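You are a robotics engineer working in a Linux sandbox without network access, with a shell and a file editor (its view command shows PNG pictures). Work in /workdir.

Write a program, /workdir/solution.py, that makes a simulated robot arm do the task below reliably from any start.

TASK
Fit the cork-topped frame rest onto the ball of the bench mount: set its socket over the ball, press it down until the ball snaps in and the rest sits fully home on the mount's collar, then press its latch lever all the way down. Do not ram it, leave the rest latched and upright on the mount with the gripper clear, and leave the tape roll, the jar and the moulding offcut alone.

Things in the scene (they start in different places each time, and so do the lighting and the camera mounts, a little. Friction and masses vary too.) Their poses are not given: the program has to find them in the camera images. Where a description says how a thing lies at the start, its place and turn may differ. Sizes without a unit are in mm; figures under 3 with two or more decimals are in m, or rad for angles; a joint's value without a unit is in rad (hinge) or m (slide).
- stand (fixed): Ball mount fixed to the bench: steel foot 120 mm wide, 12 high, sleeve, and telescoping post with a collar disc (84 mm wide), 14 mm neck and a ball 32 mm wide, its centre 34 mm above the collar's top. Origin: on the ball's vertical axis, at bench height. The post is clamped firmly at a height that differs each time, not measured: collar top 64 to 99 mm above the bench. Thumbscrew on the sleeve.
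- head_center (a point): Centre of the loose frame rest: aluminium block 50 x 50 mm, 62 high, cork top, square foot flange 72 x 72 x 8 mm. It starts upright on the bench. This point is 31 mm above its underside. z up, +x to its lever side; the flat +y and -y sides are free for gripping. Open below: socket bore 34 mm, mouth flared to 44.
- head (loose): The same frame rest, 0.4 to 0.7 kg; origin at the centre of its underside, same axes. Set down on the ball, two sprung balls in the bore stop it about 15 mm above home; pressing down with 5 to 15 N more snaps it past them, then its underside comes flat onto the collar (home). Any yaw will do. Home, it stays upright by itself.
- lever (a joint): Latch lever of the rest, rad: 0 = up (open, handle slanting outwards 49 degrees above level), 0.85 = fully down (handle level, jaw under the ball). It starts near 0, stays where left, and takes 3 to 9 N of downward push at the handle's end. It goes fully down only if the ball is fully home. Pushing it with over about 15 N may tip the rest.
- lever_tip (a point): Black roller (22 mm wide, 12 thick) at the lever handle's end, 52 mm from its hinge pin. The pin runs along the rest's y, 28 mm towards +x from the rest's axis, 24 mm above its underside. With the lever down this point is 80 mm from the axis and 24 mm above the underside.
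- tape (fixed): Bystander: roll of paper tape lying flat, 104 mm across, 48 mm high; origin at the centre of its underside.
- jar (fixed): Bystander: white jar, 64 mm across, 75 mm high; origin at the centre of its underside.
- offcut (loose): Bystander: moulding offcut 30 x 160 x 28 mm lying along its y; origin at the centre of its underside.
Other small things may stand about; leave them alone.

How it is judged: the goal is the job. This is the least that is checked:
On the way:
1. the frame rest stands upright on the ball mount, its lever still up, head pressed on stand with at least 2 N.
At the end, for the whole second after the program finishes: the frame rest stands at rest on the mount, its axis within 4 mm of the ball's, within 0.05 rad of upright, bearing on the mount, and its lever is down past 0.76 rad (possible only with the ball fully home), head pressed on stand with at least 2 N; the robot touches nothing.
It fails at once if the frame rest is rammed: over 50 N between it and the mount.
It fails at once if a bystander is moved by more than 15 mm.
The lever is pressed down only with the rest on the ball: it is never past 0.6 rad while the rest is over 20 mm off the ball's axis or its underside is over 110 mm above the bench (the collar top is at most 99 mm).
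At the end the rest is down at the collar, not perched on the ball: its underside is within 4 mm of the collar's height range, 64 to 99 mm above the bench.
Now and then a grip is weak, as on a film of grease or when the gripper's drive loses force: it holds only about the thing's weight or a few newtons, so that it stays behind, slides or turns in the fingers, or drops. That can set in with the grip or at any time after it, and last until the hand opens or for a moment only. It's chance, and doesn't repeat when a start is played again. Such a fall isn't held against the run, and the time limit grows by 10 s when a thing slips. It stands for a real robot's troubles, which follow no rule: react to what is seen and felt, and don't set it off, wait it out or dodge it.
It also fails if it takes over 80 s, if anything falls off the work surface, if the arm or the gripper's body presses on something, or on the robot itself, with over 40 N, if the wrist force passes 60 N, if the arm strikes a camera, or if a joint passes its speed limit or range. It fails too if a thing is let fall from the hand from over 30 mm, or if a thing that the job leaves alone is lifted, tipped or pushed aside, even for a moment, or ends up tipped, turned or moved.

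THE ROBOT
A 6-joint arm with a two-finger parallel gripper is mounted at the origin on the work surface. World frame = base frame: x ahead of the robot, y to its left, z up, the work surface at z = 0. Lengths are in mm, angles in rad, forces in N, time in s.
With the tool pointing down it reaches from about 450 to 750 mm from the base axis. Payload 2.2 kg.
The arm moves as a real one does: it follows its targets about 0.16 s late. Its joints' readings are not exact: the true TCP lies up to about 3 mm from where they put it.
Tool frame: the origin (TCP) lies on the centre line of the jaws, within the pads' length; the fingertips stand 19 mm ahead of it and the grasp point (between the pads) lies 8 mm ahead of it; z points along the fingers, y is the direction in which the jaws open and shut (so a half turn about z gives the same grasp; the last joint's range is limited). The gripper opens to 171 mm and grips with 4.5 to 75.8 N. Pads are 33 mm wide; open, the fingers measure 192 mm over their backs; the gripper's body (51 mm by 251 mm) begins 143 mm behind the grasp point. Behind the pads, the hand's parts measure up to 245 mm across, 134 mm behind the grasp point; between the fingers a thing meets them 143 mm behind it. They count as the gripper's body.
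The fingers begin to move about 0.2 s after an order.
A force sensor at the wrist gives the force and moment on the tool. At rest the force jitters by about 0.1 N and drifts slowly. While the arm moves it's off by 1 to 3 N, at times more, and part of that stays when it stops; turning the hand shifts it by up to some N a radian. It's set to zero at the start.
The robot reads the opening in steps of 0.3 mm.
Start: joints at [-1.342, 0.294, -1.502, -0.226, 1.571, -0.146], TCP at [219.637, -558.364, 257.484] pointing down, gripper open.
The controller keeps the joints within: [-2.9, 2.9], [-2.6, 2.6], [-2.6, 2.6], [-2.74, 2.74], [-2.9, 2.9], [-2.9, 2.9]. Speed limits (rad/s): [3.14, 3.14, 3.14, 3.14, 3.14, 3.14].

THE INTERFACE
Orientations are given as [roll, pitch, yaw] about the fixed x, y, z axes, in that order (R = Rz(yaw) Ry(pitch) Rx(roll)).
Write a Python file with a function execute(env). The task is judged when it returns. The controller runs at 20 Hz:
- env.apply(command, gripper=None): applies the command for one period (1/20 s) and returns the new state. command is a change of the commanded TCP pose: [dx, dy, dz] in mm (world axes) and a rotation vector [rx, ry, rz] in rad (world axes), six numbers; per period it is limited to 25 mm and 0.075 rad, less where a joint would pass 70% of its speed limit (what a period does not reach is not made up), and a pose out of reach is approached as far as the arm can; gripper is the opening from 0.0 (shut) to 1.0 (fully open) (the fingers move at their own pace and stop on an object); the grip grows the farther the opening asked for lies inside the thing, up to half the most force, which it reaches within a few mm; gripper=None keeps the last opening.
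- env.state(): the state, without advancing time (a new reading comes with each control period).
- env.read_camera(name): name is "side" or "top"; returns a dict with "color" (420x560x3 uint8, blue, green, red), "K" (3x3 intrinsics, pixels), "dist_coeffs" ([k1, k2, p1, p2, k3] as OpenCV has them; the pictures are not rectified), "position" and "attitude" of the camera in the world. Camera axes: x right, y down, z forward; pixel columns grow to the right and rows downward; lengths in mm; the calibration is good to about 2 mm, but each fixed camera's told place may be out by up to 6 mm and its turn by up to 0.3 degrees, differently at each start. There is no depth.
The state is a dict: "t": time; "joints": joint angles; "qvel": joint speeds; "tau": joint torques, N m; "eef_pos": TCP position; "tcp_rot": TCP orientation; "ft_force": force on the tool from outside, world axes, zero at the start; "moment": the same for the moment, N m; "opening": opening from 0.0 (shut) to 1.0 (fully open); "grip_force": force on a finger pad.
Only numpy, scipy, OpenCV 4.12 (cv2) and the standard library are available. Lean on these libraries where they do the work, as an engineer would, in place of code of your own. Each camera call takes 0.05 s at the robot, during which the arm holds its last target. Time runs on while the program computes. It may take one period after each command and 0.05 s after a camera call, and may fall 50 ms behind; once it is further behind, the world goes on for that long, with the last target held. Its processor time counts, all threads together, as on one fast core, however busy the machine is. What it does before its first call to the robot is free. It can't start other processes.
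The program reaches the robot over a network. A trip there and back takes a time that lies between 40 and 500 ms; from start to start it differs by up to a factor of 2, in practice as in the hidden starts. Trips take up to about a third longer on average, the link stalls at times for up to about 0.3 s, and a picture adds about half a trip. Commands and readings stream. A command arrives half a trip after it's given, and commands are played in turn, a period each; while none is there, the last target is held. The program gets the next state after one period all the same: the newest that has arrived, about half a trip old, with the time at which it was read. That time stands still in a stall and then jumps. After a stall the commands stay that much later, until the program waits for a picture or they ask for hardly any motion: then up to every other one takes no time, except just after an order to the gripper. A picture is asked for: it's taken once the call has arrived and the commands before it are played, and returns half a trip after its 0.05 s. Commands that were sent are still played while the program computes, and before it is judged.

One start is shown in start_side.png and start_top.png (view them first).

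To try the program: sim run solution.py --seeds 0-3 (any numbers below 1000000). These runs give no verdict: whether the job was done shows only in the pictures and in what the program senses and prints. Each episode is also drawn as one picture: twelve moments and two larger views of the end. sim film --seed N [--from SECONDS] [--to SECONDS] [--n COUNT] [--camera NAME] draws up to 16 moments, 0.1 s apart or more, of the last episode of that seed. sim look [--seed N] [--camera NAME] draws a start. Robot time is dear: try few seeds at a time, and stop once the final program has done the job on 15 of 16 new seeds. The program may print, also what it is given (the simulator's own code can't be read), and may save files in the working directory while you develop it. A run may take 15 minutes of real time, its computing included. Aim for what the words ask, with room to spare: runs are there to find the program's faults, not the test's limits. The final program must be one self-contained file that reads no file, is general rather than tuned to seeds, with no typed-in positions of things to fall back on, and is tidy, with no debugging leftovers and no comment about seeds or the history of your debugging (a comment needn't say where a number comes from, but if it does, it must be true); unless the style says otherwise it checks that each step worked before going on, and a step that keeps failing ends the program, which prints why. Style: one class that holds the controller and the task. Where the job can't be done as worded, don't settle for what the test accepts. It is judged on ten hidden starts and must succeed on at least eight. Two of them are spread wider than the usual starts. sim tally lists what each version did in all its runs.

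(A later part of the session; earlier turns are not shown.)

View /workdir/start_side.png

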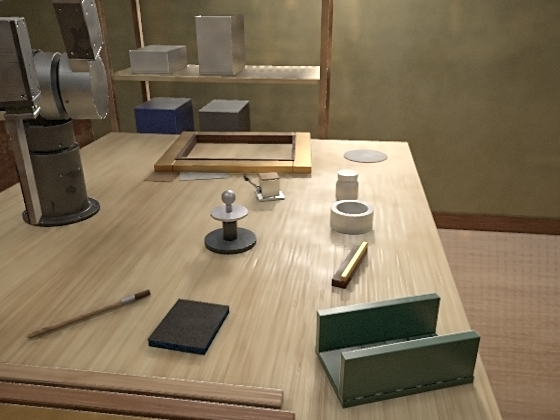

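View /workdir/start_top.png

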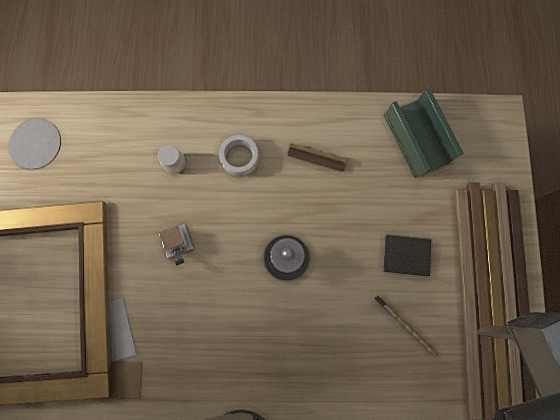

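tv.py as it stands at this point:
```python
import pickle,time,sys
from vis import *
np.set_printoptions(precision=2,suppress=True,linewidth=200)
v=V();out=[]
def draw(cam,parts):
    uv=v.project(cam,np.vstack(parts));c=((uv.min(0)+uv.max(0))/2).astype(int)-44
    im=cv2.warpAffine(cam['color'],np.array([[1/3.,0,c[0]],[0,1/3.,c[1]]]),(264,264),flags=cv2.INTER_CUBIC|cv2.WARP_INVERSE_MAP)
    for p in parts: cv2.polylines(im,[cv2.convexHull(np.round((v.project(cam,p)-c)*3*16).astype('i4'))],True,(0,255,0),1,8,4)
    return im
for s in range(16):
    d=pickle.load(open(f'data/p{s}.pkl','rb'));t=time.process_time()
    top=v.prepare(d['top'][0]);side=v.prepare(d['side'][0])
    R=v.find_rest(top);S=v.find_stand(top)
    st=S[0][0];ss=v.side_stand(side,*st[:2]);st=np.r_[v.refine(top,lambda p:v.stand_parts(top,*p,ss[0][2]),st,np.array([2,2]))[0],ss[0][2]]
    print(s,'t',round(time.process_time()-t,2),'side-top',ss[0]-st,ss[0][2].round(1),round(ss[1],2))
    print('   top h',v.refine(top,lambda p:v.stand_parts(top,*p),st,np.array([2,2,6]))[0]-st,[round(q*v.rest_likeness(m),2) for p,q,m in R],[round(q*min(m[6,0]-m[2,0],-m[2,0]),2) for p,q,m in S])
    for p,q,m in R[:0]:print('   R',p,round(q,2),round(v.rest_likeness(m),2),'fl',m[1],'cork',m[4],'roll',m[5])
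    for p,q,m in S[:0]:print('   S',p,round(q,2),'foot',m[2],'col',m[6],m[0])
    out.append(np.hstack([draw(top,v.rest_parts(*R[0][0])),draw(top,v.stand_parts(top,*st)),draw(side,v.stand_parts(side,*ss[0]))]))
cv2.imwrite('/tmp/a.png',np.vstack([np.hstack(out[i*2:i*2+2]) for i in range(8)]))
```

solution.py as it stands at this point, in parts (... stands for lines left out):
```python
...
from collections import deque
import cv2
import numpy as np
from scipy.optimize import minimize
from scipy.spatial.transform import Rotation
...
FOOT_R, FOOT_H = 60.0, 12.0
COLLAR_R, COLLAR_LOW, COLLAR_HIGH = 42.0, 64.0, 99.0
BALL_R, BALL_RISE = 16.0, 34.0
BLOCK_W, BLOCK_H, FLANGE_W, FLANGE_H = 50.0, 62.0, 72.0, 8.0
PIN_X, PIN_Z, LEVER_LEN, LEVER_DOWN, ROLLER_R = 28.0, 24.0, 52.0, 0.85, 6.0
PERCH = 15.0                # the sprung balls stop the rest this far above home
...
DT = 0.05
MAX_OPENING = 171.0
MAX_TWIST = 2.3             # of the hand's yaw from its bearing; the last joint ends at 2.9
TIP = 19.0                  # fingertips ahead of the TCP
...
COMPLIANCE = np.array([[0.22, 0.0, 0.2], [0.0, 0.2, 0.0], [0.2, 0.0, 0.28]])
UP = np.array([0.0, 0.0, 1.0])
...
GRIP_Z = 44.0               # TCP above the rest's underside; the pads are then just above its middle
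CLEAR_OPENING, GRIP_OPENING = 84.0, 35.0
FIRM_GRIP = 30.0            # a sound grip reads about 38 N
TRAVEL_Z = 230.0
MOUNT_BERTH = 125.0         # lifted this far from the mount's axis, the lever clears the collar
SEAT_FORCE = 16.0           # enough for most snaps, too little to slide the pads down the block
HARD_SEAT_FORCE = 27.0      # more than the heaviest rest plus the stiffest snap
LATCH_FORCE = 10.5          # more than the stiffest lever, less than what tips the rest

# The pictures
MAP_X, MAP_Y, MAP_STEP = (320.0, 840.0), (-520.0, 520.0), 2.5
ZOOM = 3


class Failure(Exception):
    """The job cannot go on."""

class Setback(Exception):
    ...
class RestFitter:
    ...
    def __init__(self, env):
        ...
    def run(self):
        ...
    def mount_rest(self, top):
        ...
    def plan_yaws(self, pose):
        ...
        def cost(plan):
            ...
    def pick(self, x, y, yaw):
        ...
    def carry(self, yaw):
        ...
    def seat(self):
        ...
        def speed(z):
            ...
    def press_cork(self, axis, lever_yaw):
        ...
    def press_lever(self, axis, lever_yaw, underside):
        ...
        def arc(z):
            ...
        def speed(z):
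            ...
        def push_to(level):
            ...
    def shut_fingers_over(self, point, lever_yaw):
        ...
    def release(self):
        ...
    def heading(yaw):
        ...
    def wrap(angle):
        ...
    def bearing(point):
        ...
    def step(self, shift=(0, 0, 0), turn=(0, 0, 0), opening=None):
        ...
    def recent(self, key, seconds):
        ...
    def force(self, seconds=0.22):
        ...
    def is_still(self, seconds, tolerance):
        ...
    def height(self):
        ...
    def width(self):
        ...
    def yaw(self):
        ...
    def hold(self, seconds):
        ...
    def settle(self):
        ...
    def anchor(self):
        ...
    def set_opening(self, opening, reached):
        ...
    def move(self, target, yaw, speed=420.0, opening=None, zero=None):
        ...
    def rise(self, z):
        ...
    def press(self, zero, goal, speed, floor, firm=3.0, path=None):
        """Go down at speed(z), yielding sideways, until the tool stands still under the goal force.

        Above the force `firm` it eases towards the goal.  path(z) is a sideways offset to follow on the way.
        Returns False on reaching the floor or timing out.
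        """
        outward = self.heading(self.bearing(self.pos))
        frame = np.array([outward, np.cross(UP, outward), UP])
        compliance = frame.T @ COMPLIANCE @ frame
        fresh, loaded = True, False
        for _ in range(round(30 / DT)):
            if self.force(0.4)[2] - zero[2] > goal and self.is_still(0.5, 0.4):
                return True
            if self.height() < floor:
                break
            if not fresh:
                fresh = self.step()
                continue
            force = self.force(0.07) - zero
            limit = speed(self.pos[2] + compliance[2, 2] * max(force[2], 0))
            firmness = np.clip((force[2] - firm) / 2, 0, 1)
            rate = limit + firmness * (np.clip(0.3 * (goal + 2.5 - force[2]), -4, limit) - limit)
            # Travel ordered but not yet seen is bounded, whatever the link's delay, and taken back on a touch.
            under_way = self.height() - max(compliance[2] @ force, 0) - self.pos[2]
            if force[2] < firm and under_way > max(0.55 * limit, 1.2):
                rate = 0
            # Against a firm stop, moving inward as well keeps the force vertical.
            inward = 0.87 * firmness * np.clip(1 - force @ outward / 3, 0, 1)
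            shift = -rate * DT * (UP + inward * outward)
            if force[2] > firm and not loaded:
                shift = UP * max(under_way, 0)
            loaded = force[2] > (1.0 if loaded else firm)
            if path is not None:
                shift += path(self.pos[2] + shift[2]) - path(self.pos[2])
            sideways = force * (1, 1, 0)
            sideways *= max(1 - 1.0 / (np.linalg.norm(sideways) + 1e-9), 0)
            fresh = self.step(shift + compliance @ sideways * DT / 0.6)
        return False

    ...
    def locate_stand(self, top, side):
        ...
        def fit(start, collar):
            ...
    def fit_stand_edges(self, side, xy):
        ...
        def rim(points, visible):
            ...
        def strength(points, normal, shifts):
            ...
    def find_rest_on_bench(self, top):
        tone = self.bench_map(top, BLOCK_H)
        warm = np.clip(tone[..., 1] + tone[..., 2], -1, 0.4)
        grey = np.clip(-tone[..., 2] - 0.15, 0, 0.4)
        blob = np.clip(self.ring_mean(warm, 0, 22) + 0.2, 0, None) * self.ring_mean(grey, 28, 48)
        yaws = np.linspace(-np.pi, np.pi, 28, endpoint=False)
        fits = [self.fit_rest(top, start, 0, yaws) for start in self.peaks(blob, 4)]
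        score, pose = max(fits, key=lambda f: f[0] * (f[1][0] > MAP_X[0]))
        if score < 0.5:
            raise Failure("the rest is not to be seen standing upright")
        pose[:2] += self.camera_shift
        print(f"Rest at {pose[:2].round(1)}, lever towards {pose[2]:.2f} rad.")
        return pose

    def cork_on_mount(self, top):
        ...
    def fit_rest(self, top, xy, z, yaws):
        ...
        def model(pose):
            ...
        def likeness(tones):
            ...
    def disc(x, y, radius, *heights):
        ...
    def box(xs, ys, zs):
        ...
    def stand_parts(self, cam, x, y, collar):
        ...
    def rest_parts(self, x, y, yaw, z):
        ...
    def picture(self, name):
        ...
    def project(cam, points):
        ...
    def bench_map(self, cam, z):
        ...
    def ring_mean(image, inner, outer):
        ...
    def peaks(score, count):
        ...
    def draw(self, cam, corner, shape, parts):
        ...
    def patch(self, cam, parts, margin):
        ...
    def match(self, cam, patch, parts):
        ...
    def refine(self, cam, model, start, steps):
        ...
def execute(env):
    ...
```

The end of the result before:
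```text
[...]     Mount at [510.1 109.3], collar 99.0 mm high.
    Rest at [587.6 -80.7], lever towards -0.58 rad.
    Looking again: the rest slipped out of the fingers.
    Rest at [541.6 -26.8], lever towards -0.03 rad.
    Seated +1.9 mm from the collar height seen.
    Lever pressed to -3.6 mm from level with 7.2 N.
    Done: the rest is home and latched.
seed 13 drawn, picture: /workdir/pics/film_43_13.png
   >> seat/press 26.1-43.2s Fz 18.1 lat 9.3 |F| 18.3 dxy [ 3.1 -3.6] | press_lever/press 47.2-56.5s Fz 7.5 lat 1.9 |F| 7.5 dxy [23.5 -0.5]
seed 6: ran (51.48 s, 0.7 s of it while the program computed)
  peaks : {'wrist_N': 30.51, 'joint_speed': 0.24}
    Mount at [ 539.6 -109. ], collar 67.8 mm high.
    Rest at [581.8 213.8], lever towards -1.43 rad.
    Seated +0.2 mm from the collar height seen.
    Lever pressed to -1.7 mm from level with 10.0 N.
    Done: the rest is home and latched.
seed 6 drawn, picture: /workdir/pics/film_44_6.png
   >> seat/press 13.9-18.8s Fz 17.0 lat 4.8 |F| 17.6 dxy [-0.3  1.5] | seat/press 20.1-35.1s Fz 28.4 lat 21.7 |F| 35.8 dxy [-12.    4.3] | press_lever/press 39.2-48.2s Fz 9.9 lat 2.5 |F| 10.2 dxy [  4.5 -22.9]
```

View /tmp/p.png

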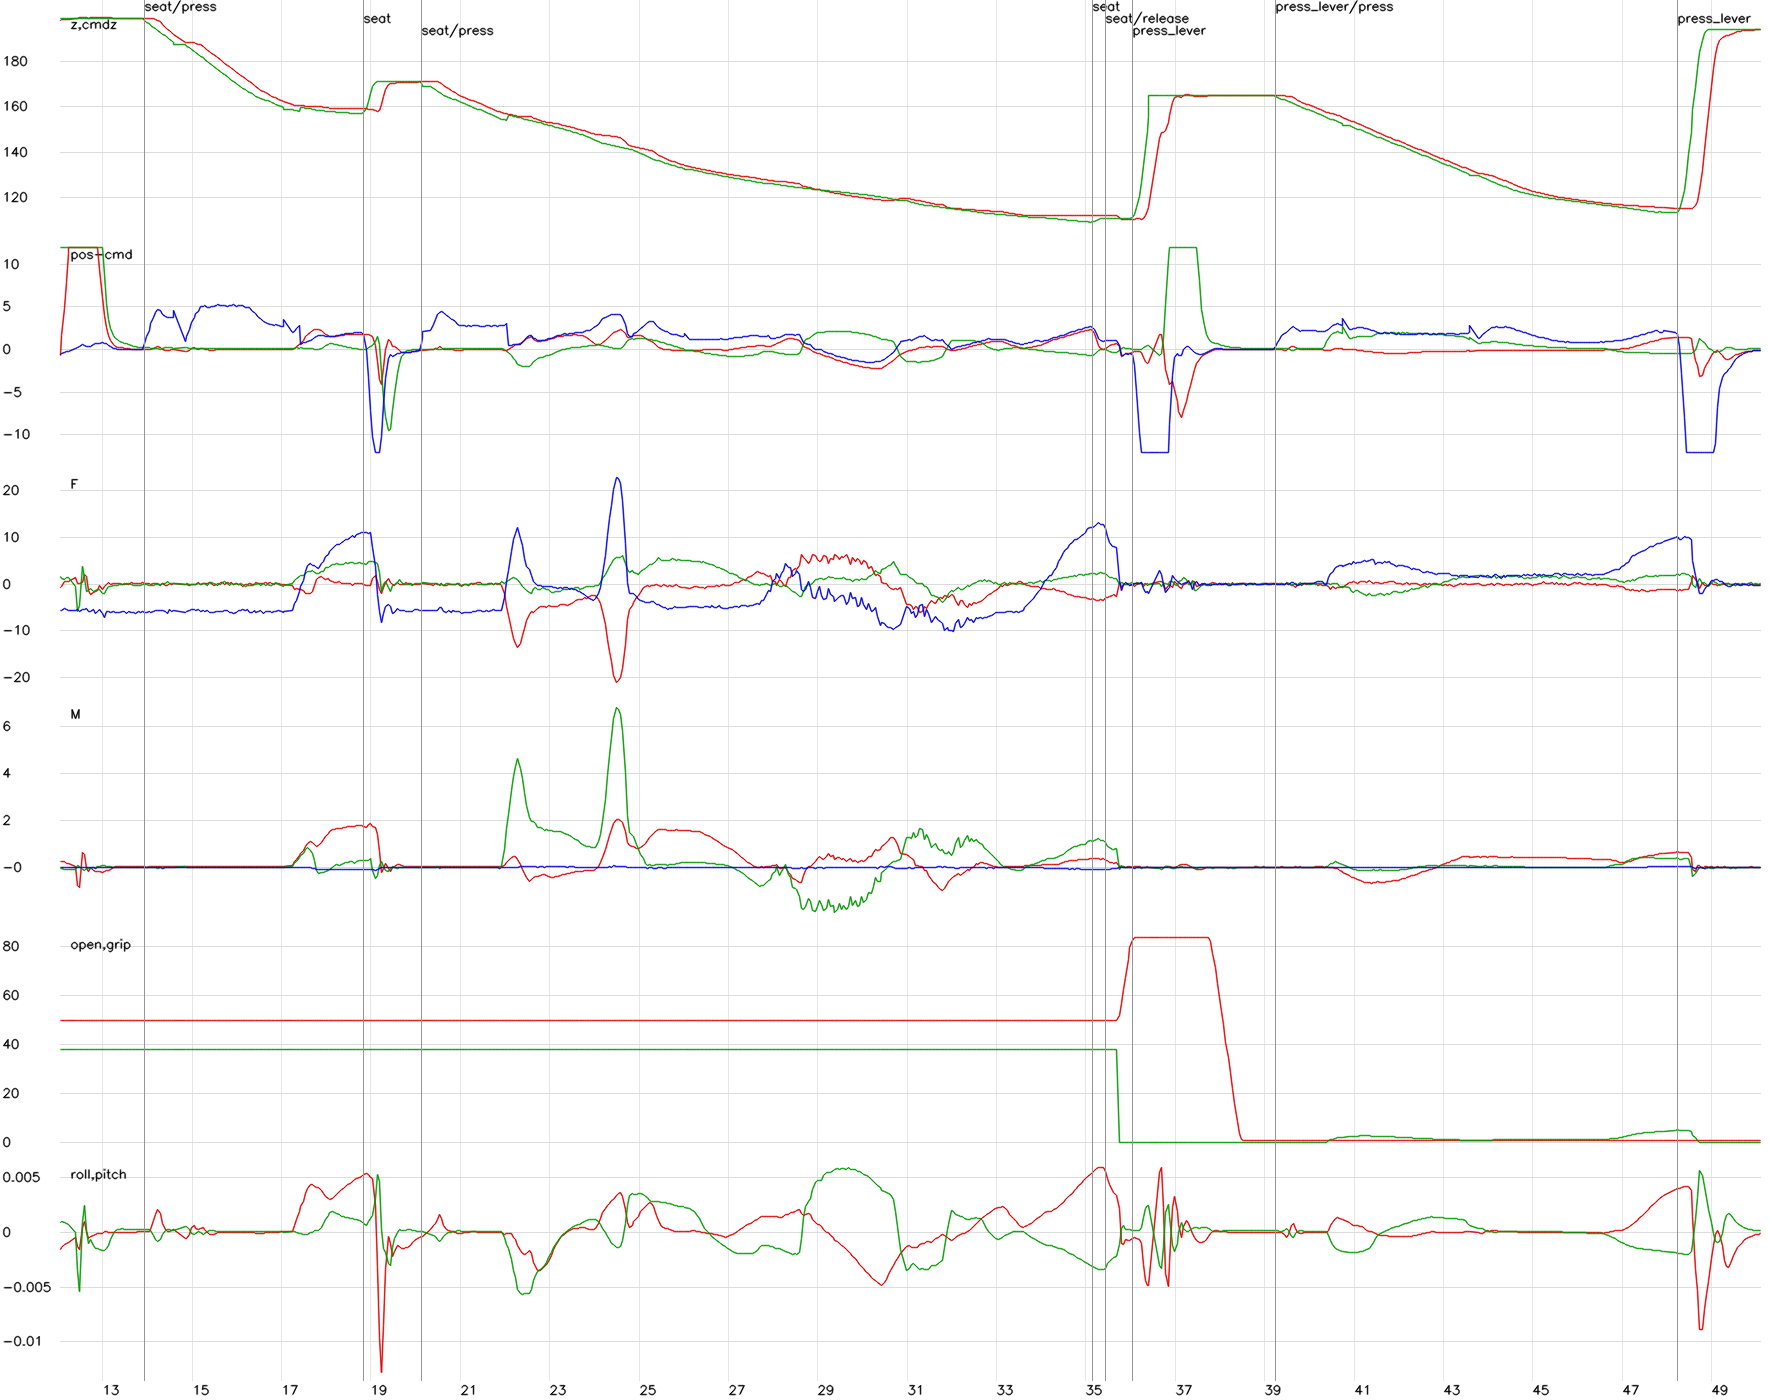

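```bash
cd /workdir; python3 - <<'E'
s=open('solution.py').read()
a="            firmness = np.clip("
s=s.replace(a,"            if loaded or np.linalg.norm(force[:2]) > 2.5:\n                limit = min(limit, 3.5)\n"+a)
open('solution.py','w').write(s)
E
for s in $(seq 200 247); do cp $(sim look --seed $s --camera top | cut -d' ' -f2) looks/t$s.png; done
cat > tv3.py <<'E'
import pickle,numpy as np,cv2,solution as S
base=pickle.load(open('data/p0.pkl','rb'))['top'][0];out=[]
class E:
    def state(s):return dict(eef_pos=np.zeros(3),tcp_rot=np.zeros(3))
    def read_camera(s,n):return dict(base,color=im)
for i in range(200,248):
    im=cv2.imread(f'looks/t{i}.png');r=S.RestFitter(E());top=r.picture('top')
    sc=[];f=r.fit_rest
    def fr(*a):o=f(*a);sc.append((round(float(o[0]),2),int(o[1][0])));return o
    r.fit_rest=fr;r.fit_stand_edges=lambda side,xy:(xy,82)
    try: r.locate_stand(top,top);p=r.find_rest_on_bench(top)
    except S.Failure as e: print(i,'FAIL',e,sc);continue
    print(i,sorted(sc)[::-1][:2]);v=im.copy()
    for parts in (r.rest_parts(*p,0)[3:],r.stand_parts(top,*r.stand,82)[:1]):
        for q in parts: cv2.polylines(v,[cv2.convexHull(r.project(top,q).round().astype('i4'))],True,(0,255,0))
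    out.append(v[130:320,110:430])
while len(out)%6:out.append(out[0]*0)
cv2.imwrite('/tmp/a.png',np.vstack([np.hstack(out[i:i+6]) for i in range(0,len(out),6)]))
E
OMP_NUM_THREADS=1 python3 tv3.py | paste - - - | sed 's/, collar 82.0 mm high.//;s/lever towards//'
```

View /tmp/a.png

```text
Mount at [ 548.6 -109.5]	Rest at [463.3 220.5],  -2.12 rad.	200 [(0.83, 463), (0.51, 327)]
Mount at [ 619.8 -281.8]	Rest at [642.4 170.8],  -3.02 rad.	201 [(0.89, 642), (0.27, 727)]
Mount at [623.7 -64.3]	Rest at [516.2 138.5],  0.03 rad.	202 [(1.07, 516), (0.4, 302)]
Mount at [ 673.5 -189.9]	Rest at [427.5 185.2],  1.87 rad.	203 [(0.9, 427), (0.01, 711)]
Mount at [ 639.9 -128.3]	Rest at [481.4 213.4],  -1.61 rad.	204 [(0.89, 481), (0.31, 836)]
Mount at [ 550.8 -324.4]	Rest at [655.2  74.2],  2.38 rad.	205 [(0.84, 655), (0.22, 847)]
Mount at [ 608.4 -110.3]	Rest at [557.8 152.4],  0.77 rad.	206 [(0.6, 557), (0.5, 310)]
Mount at [446.4 -86.3]	Rest at [522.3  61.7],  0.12 rad.	207 [(0.85, 522), (0.17, 771)]
Mount at [ 720.3 -103.6]	Rest at [534.9 250.5],  1.85 rad.	208 [(0.9, 534), (0.22, 313)]
Mount at [633.7 217.2]	Rest at [ 556.1 -123.2],  1.89 rad.	209 [(0.75, 555), (0.13, 320)]
Mount at [412.9 132.3]	Rest at [706.2 -50.2],  -2.65 rad.	210 [(0.9, 706), (0.22, 810)]
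Mount at [ 674.2 -135.2]	Rest at [507.6 266.6],  2.66 rad.	211 [(0.76, 507), (0.25, 767)]
Mount at [489.   99.9]	Rest at [ 523.2 -146.6],  -1.31 rad.	212 [(0.68, 523), (0.3, 744)]
Mount at [566.3 218.8]	Rest at [ 583.3 -170.1],  -2.55 rad.	213 [(0.82, 583), (0.2, 801)]
Mount at [ 572.8 -107.3]	Rest at [660.1  96.6],  1.49 rad.	214 [(0.98, 660), (0.2, 764)]
Mount at [ 669.5 -199.6]	Rest at [508.6 144. ],  -1.40 rad.	215 [(0.75, 508), (0.27, 715)]
Mount at [ 554.4 -190.6]	Rest at [491.7 232.4],  1.01 rad.	216 [(0.72, 491), (0.48, 326)]
Mount at [ 696.4 -119.3]	Rest at [606.  271.8],  0.90 rad.	217 [(0.83, 606), (0.16, 815)]
Mount at [657.6 -90.3]	Rest at [537.3 150.7],  -2.01 rad.	218 [(0.81, 537), (0.48, 324)]
Mount at [544.1  91.5]	Rest at [ 641.3 -267.2],  -3.19 rad.	219 [(0.96, 641), (0.18, 744)]
Mount at [430.3 108.2]	Rest at [ 573.9 -183.9],  0.48 rad.	220 [(0.72, 573), (0.23, 756)]
Mount at [ 550.  -124.5]	Rest at [466.6 236.6],  1.66 rad.	221 [(0.76, 466), (0.28, 724)]
Mount at [550.3  96.8]	Rest at [ 467.7 -132. ],  -1.13 rad.	222 [(0.58, 467), (0.55, 316)]
Mount at [679.9  23.5]	Rest at [ 514.4 -182.5],  -1.81 rad.	223 [(0.73, 514), (0.26, 813)]
Mount at [620. 227.]	Rest at [ 600.1 -145. ],  1.19 rad.	224 [(0.87, 600), (0.18, 800)]
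Mount at [615.7 -85.9]	Rest at [607.4 122. ],  -0.50 rad.	225 [(0.79, 607), (0.29, 746)]
Mount at [ 547.2 -114.9]	Rest at [481.3  25.8],  0.33 rad.	226 [(0.66, 481), (0.4, 853)]
Mount at [552.  129.3]	Rest at [ 511.8 -277.4],  2.71 rad.	227 [(0.77, 511), (0.26, 305)]
Mount at [ 555.2 -126. ]	Rest at [607.   33.7],  0.18 rad.	228 [(0.81, 606), (0.24, 735)]
Mount at [ 541.7 -141.9]	Rest at [577.8 195.6],  0.84 rad.	229 [(0.76, 577), (0.09, 326)]
Mount at [448.6 137.7]	Rest at [ 630.9 -276.3],  2.68 rad.	230 [(0.9, 630), (0.62, 304)]
Mount at [535.4 192.4]	Rest at [ 565.8 -160.1],  -1.18 rad.	231 [(0.9, 565), (0.76, 325)]
Mount at [491.6  80.3]	Rest at [ 598.2 -228.4],  2.32 rad.	232 [(0.95, 598), (0.23, 784)]
Mount at [645.6 228.1]	Rest at [491.4 -72.9],  0.63 rad.	233 [(0.63, 491), (0.25, 798)]
Mount at [ 697.1 -149. ]	Rest at [621.4 170.3],  0.02 rad.	234 [(0.94, 621), (0.08, 817)]
Mount at [531.5 240.3]	Rest at [ 457.9 -213.1],  0.06 rad.	235 [(0.93, 457), (0.25, 303)]
Mount at [559.6 215.1]	Rest at [ 601.2 -264.9],  2.51 rad.	236 [(0.89, 601), (0.02, 332)]
Mount at [ 564.1 -128.1]	Rest at [665.6  38. ],  -0.60 rad.	237 [(0.65, 665), (0.21, 788)]
Mount at [ 553.5 -162.6]	Rest at [608.5 112.5],  -3.04 rad.	238 [(0.79, 608), (0.28, 740)]
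Mount at [ 536.1 -176.1]	Rest at [535.   -3.8],  1.61 rad.	239 [(0.86, 535), (0.25, 763)]
Mount at [601.8  44.8]	Rest at [ 570.5 -140.7],  -0.75 rad.	240 [(0.95, 570), (0.35, 818)]
Mount at [645.5 139.6]	Rest at [641.2 -88.2],  -1.41 rad.	241 [(0.74, 641), (0.25, 808)]
Mount at [474.   67.5]	Rest at [ 435.6 -159.3],  -2.24 rad.	242 [(0.71, 435), (0.28, 757)]
Mount at [550.1 262.2]	Rest at [ 670.  -228.4],  -3.26 rad.	243 [(0.94, 670), (0.23, 786)]
Mount at [460.8  89.8]	Rest at [ 504.8 -204.2],  -1.58 rad.	244 [(0.82, 504), (0.22, 744)]
Mount at [503.7 221.3]	Rest at [ 431.5 -231.3],  -0.23 rad.	245 [(0.65, 431), (0.29, 747)]
Mount at [ 547.6 -263.9]	Rest at [691.1  82.8],  -2.89 rad.	246 [(0.8, 691), (0.4, 802)]
Mount at [575.1 -82.4]	Rest at [563.5 218.7],  -0.34 rad.	247 [(1.0, 563), (0.13, 744)]
```

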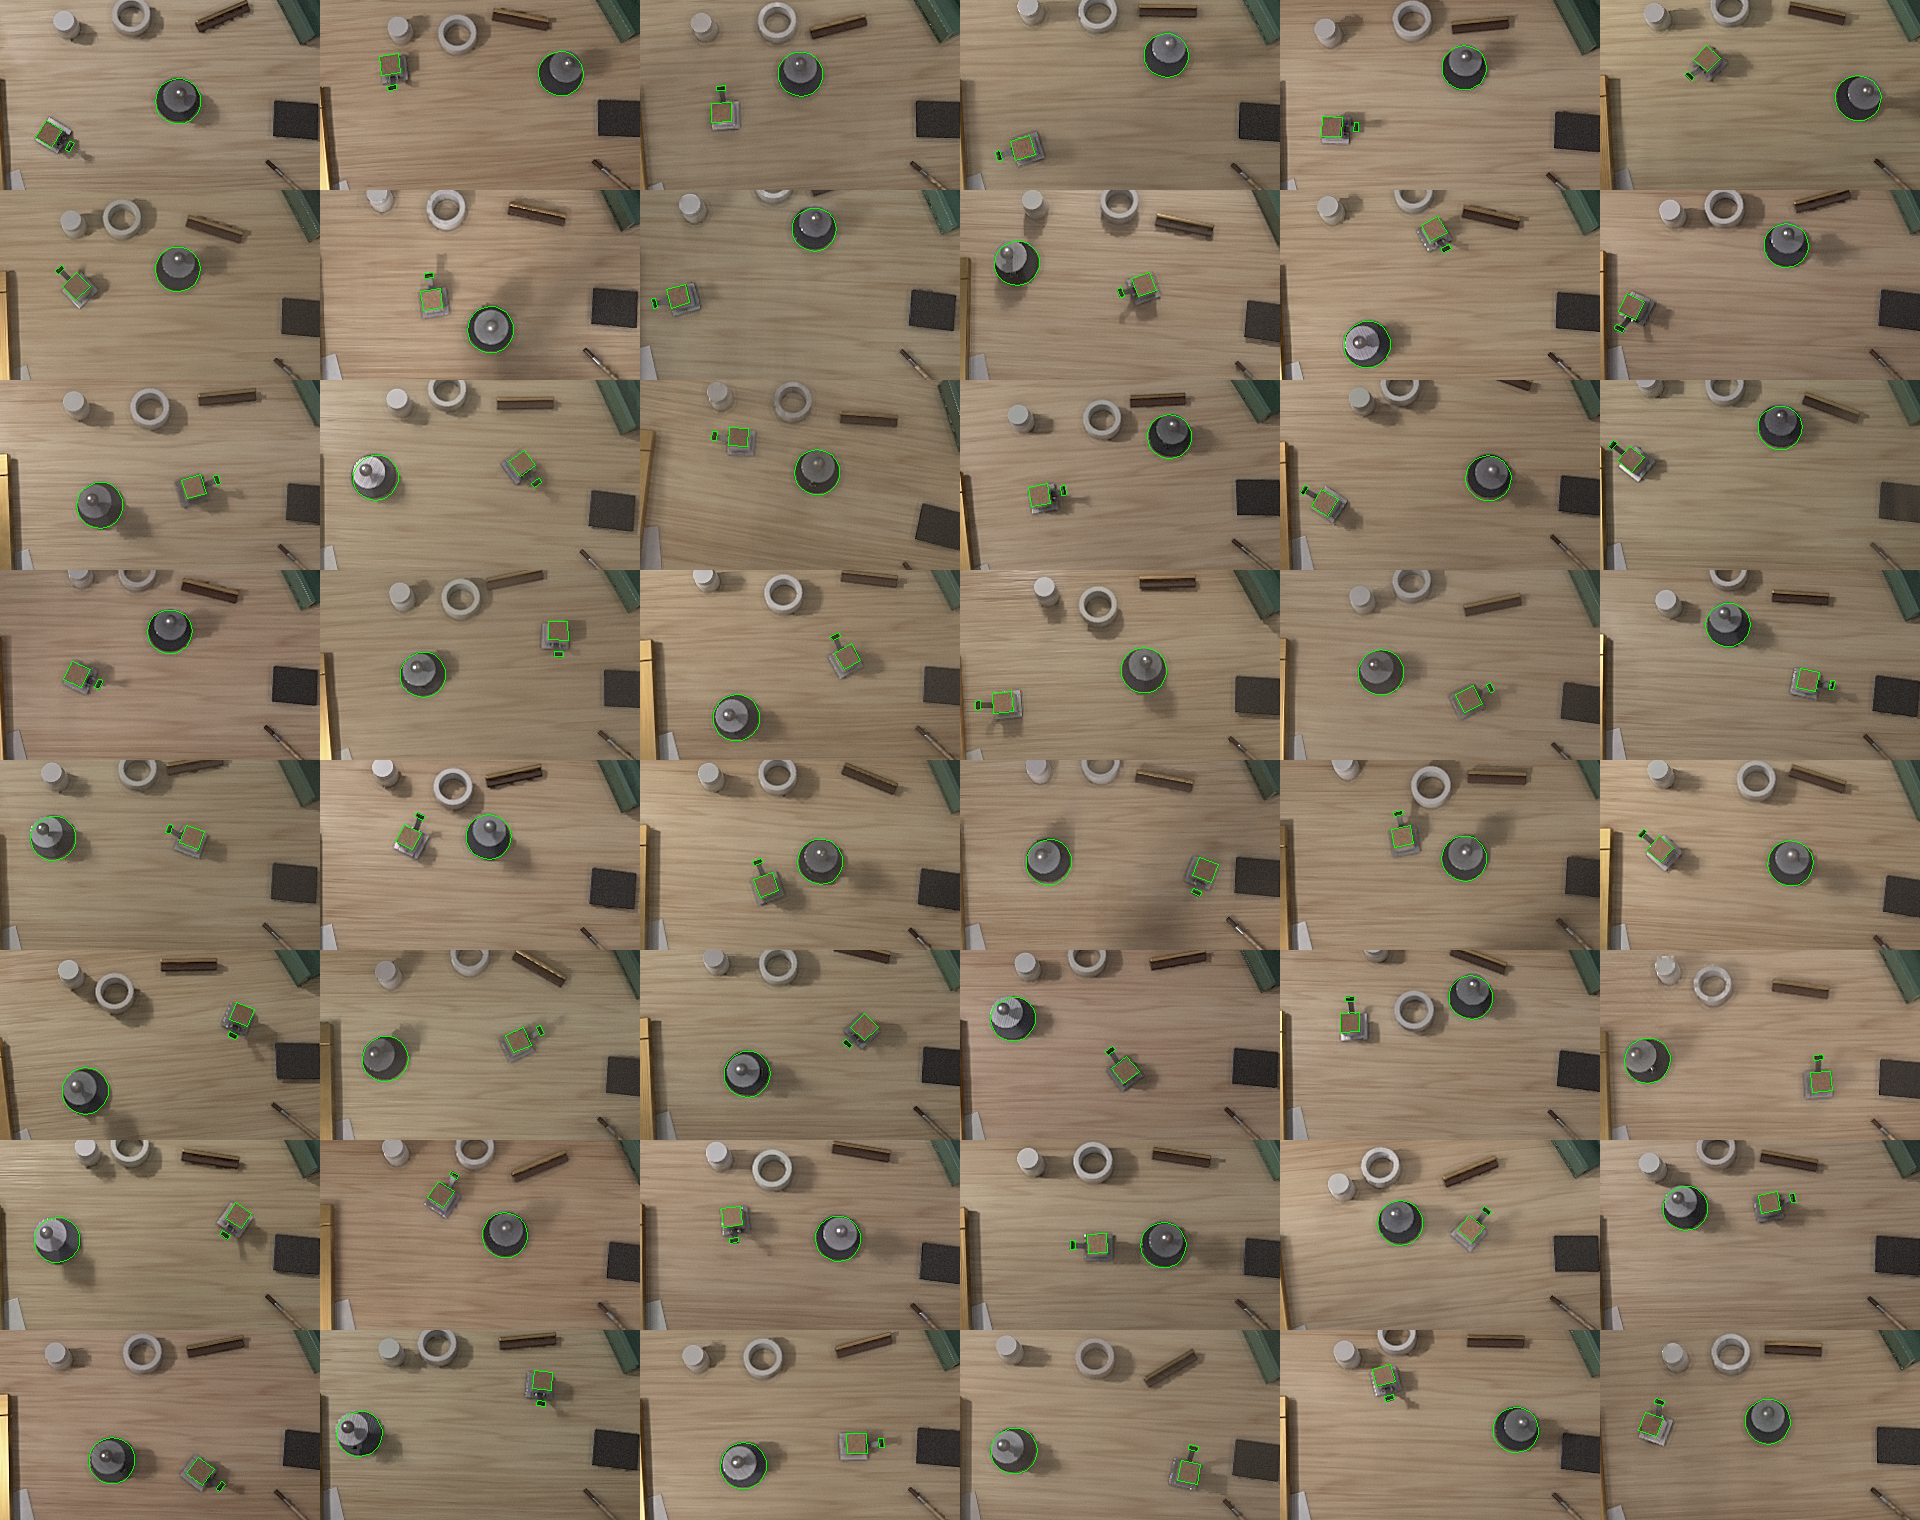

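```bash
cd /workdir; sed -i 's/= (320.0, 840.0), (-520.0/= (355.0, 840.0), (-520.0/; s/if score < 0.5:/if score < 0.45:/' solution.py
OMP_NUM_THREADS=1 python3 tv3.py | grep -c FAIL; python3 - <<'E'
import solution as S,pickle,numpy as np,cv2,time
from scipy.spatial.transform import Rotation as R
c=pickle.load(open('data/p0.pkl','rb'))['top'][0];c['R']=R.from_euler('xyz',c['attitude']).as_matrix();c['dist_coeffs']=np.array([-.06,.01,.002,-.003,.001])
P=np.random.rand(80000,3)*[500,500,100];t=time.time();a=S.RestFitter.project(c,P);t1=time.time()
b=cv2.projectPoints(P,cv2.Rodrigues(c['R'].T.copy())[0],-c['R'].T@c['position'],c['K'],c['dist_coeffs'])[0][:,0];print(abs(a-b).max(),t1-t,time.time()-t1)
E
sim run solution.py --seeds 1000-1007 | sed 's/(forces smoothed.*limit)//' | grep -v printed
```

```text
0
2.8421709430404007e-13 0.0047702789306640625 0.023199796676635742
seed 1000: ran (45.93 s, 0.88 s of it while the program computed)
  peaks : {'wrist_N': 13.58, 'joint_speed': 0.34}
    Mount at [455.5 102.2], collar 94.5 mm high.
    Rest at [509.3 -60.8], lever towards 1.97 rad.
    Seated -0.6 mm from the collar height seen.
    Lever pressed to -1.6 mm from level with 6.9 N.
    Done: the rest is home and latched.
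seed 1001: ran (48.39 s, 0.91 s of it while the program computed)
  peaks : {'wrist_N': 15.81, 'joint_speed': 0.34}
    Mount at [ 443.6 -255.5], collar 70.5 mm high.
    Rest at [477.9 106.4], lever towards -1.55 rad.
    Seated -0.4 mm from the collar height seen.
    Lever pressed to -1.5 mm from level with 8.0 N.
    Done: the rest is home and latched.
seed 1002: ran (46.88 s, 0.89 s of it while the program computed)
  peaks : {'wrist_N': 14.4, 'joint_speed': 0.3}
    Mount at [577.3 275.1], collar 76.5 mm high.
    Rest at [ 475.7 -280.7], lever towards -2.73 rad.
    Seated +1.5 mm from the collar height seen.
    Lever pressed to -1.6 mm from level with 5.0 N.
    Done: the rest is home and latched.
seed 1003: ran (55.44 s, 0.78 s of it while the program computed)
  peaks : {'wrist_N': 20.78, 'joint_speed': 0.3}
    Mount at [523.4 -89.4], collar 88.5 mm high.
    Rest at [534.6 207.9], lever towards -0.56 rad.
    Seated +4.8 mm from the collar height seen.
    Lever pressed to -1.6 mm from level with 5.1 N.
    Done: the rest is home and latched.
seed 1004: ran (47.75 s, 0.76 s of it while the program computed)
  peaks : {'wrist_N': 14.6, 'joint_speed': 0.3}
    Mount at [ 515.1 -252.4], collar 92.5 mm high.
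    Rest at [558.8 110.8], lever towards 1.90 rad.
    Seated +0.5 mm from the collar height seen.
    Lever pressed to -1.7 mm from level with 5.2 N.
    Done: the rest is home and latched.
seed 1005: ran (52.0 s, 0.82 s of it while the program computed)
  peaks : {'wrist_N': 24.65, 'joint_speed': 0.32}
    Mount at [ 491.7 -115.1], collar 75.2 mm high.
    Rest at [703.8 134.4], lever towards 1.08 rad.
    Seated +28.5 mm from the collar height seen.
    Stopped: the rest is not on the mount.
seed 1006: ran (49.98 s, 0.87 s of it while the program computed)
  peaks : {'wrist_N': 14.43, 'joint_speed': 0.31}
    Mount at [495.7 213. ], collar 83.2 mm high.
    Rest at [ 472.6 -269.3], lever towards 2.25 rad.
    The grip is weak; gripping again.
    Seated -2.2 mm from the collar height seen.
    Lever pressed to -1.5 mm from level with 7.0 N.
    Done: the rest is home and latched.
seed 1007: ran (51.42 s, 0.85 s of it while the program computed)
  peaks : {'wrist_N': 15.02, 'joint_speed': 0.29}
    Mount at [662.4 236.9], collar 64.5 mm high.
    Rest at [ 487.2 -211.5], lever towards -1.67 rad.
    Seated +1.6 mm from the collar height seen.
    Lever pressed to -1.6 mm from level with 7.8 N.
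    Done: the rest is home and latched.
seed 1000 drawn, picture: /workdir/pics/film_52_1000.png
seed 1001 drawn, picture: /workdir/pics/film_52_1001.png
seed 1002 drawn, picture: /workdir/pics/film_52_1002.png
seed 1003 drawn, picture: /workdir/pics/film_52_1003.png
seed 1004 drawn, picture: /workdir/pics/film_52_1004.png
seed 1005 drawn, picture: /workdir/pics/film_52_1005.png
seed 1006 drawn, picture: /workdir/pics/film_52_1006.png
seed 1007 drawn, picture: /workdir/pics/film_52_1007.png
8 run
```

View /workdir/pics/film_52_1005.png

```bash
cd /workdir; sim film --seed 1005 --from 9 --to 33 --n 16
```

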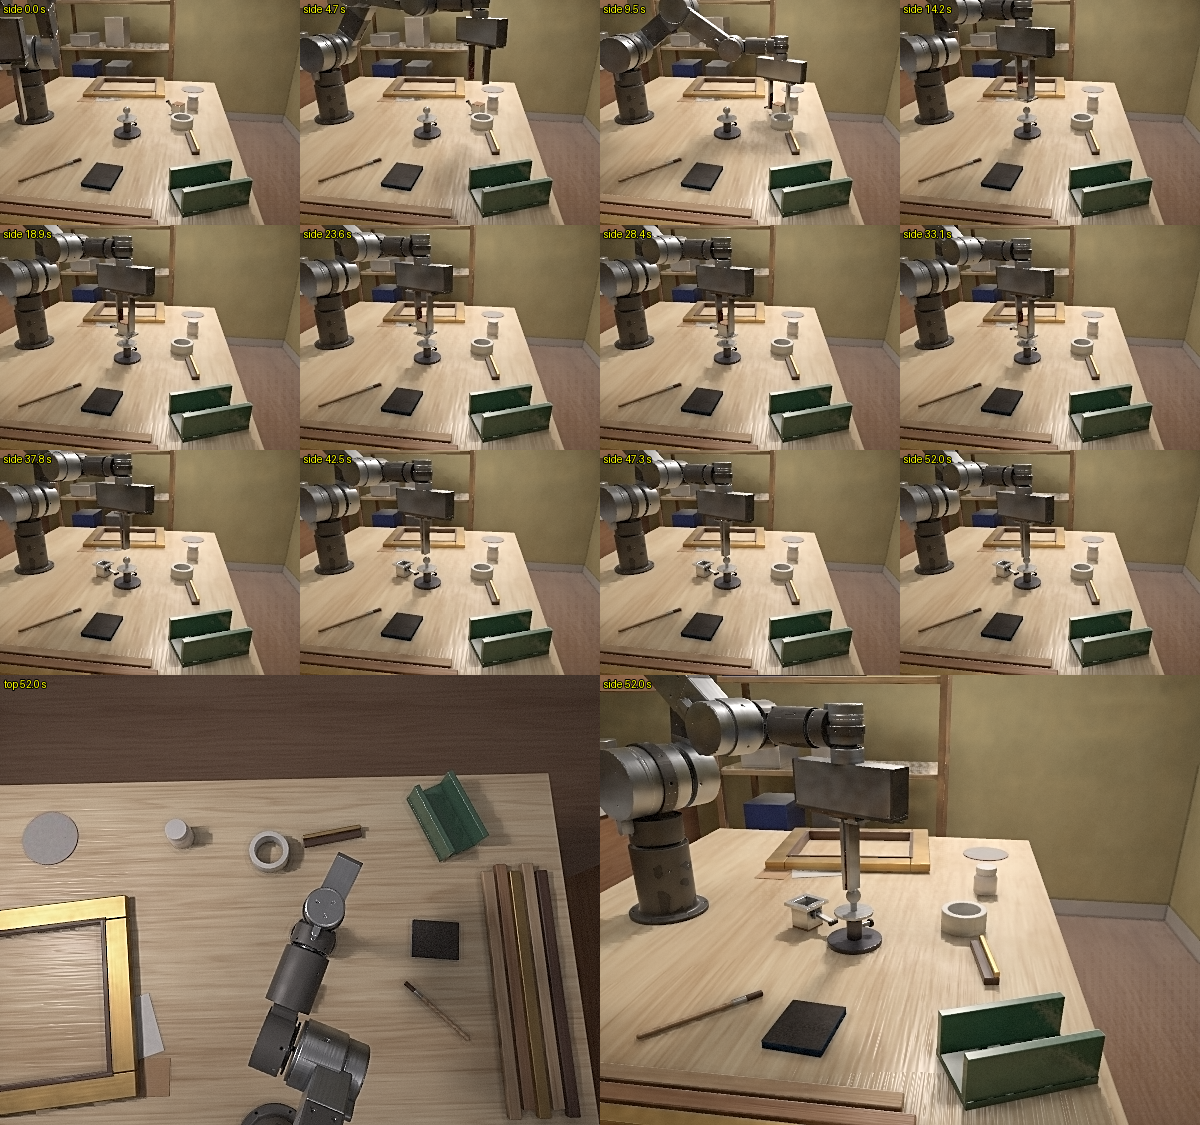

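```text
picture: /workdir/pics/part_1_1005.png
```

View /workdir/pics/part_1_1005.png

```bash
cd /workdir; python3 -c "
import cv2,numpy as np
a=cv2.imread('pics/part_1_1005.png');print(a.shape)
c=[cv2.resize(a[i*225+55:i*225+145,j*300+(95 if i*4+j>1 else 145):j*300+(165 if i*4+j>1 else 215)],None,fx=4,fy=4,interpolation=cv2.INTER_CUBIC) for i in range(4) for j in range(4)]
c+=[c[0]*0]*2
cv2.imwrite('/tmp/a.png',np.vstack([np.hstack(c[i*6:i*6+6]) for i in range(3)]))"
```

View /tmp/a.png

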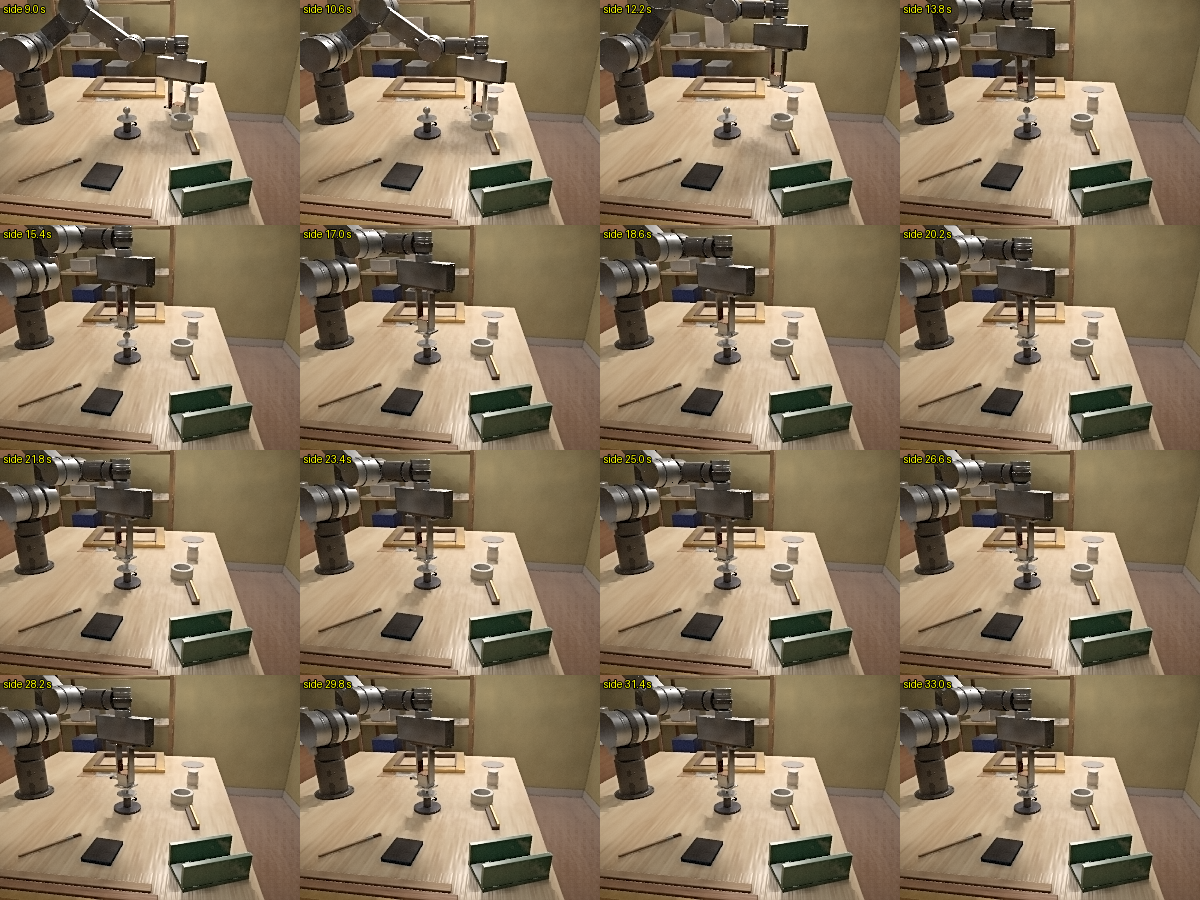

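```text
(900, 1200, 3)
```

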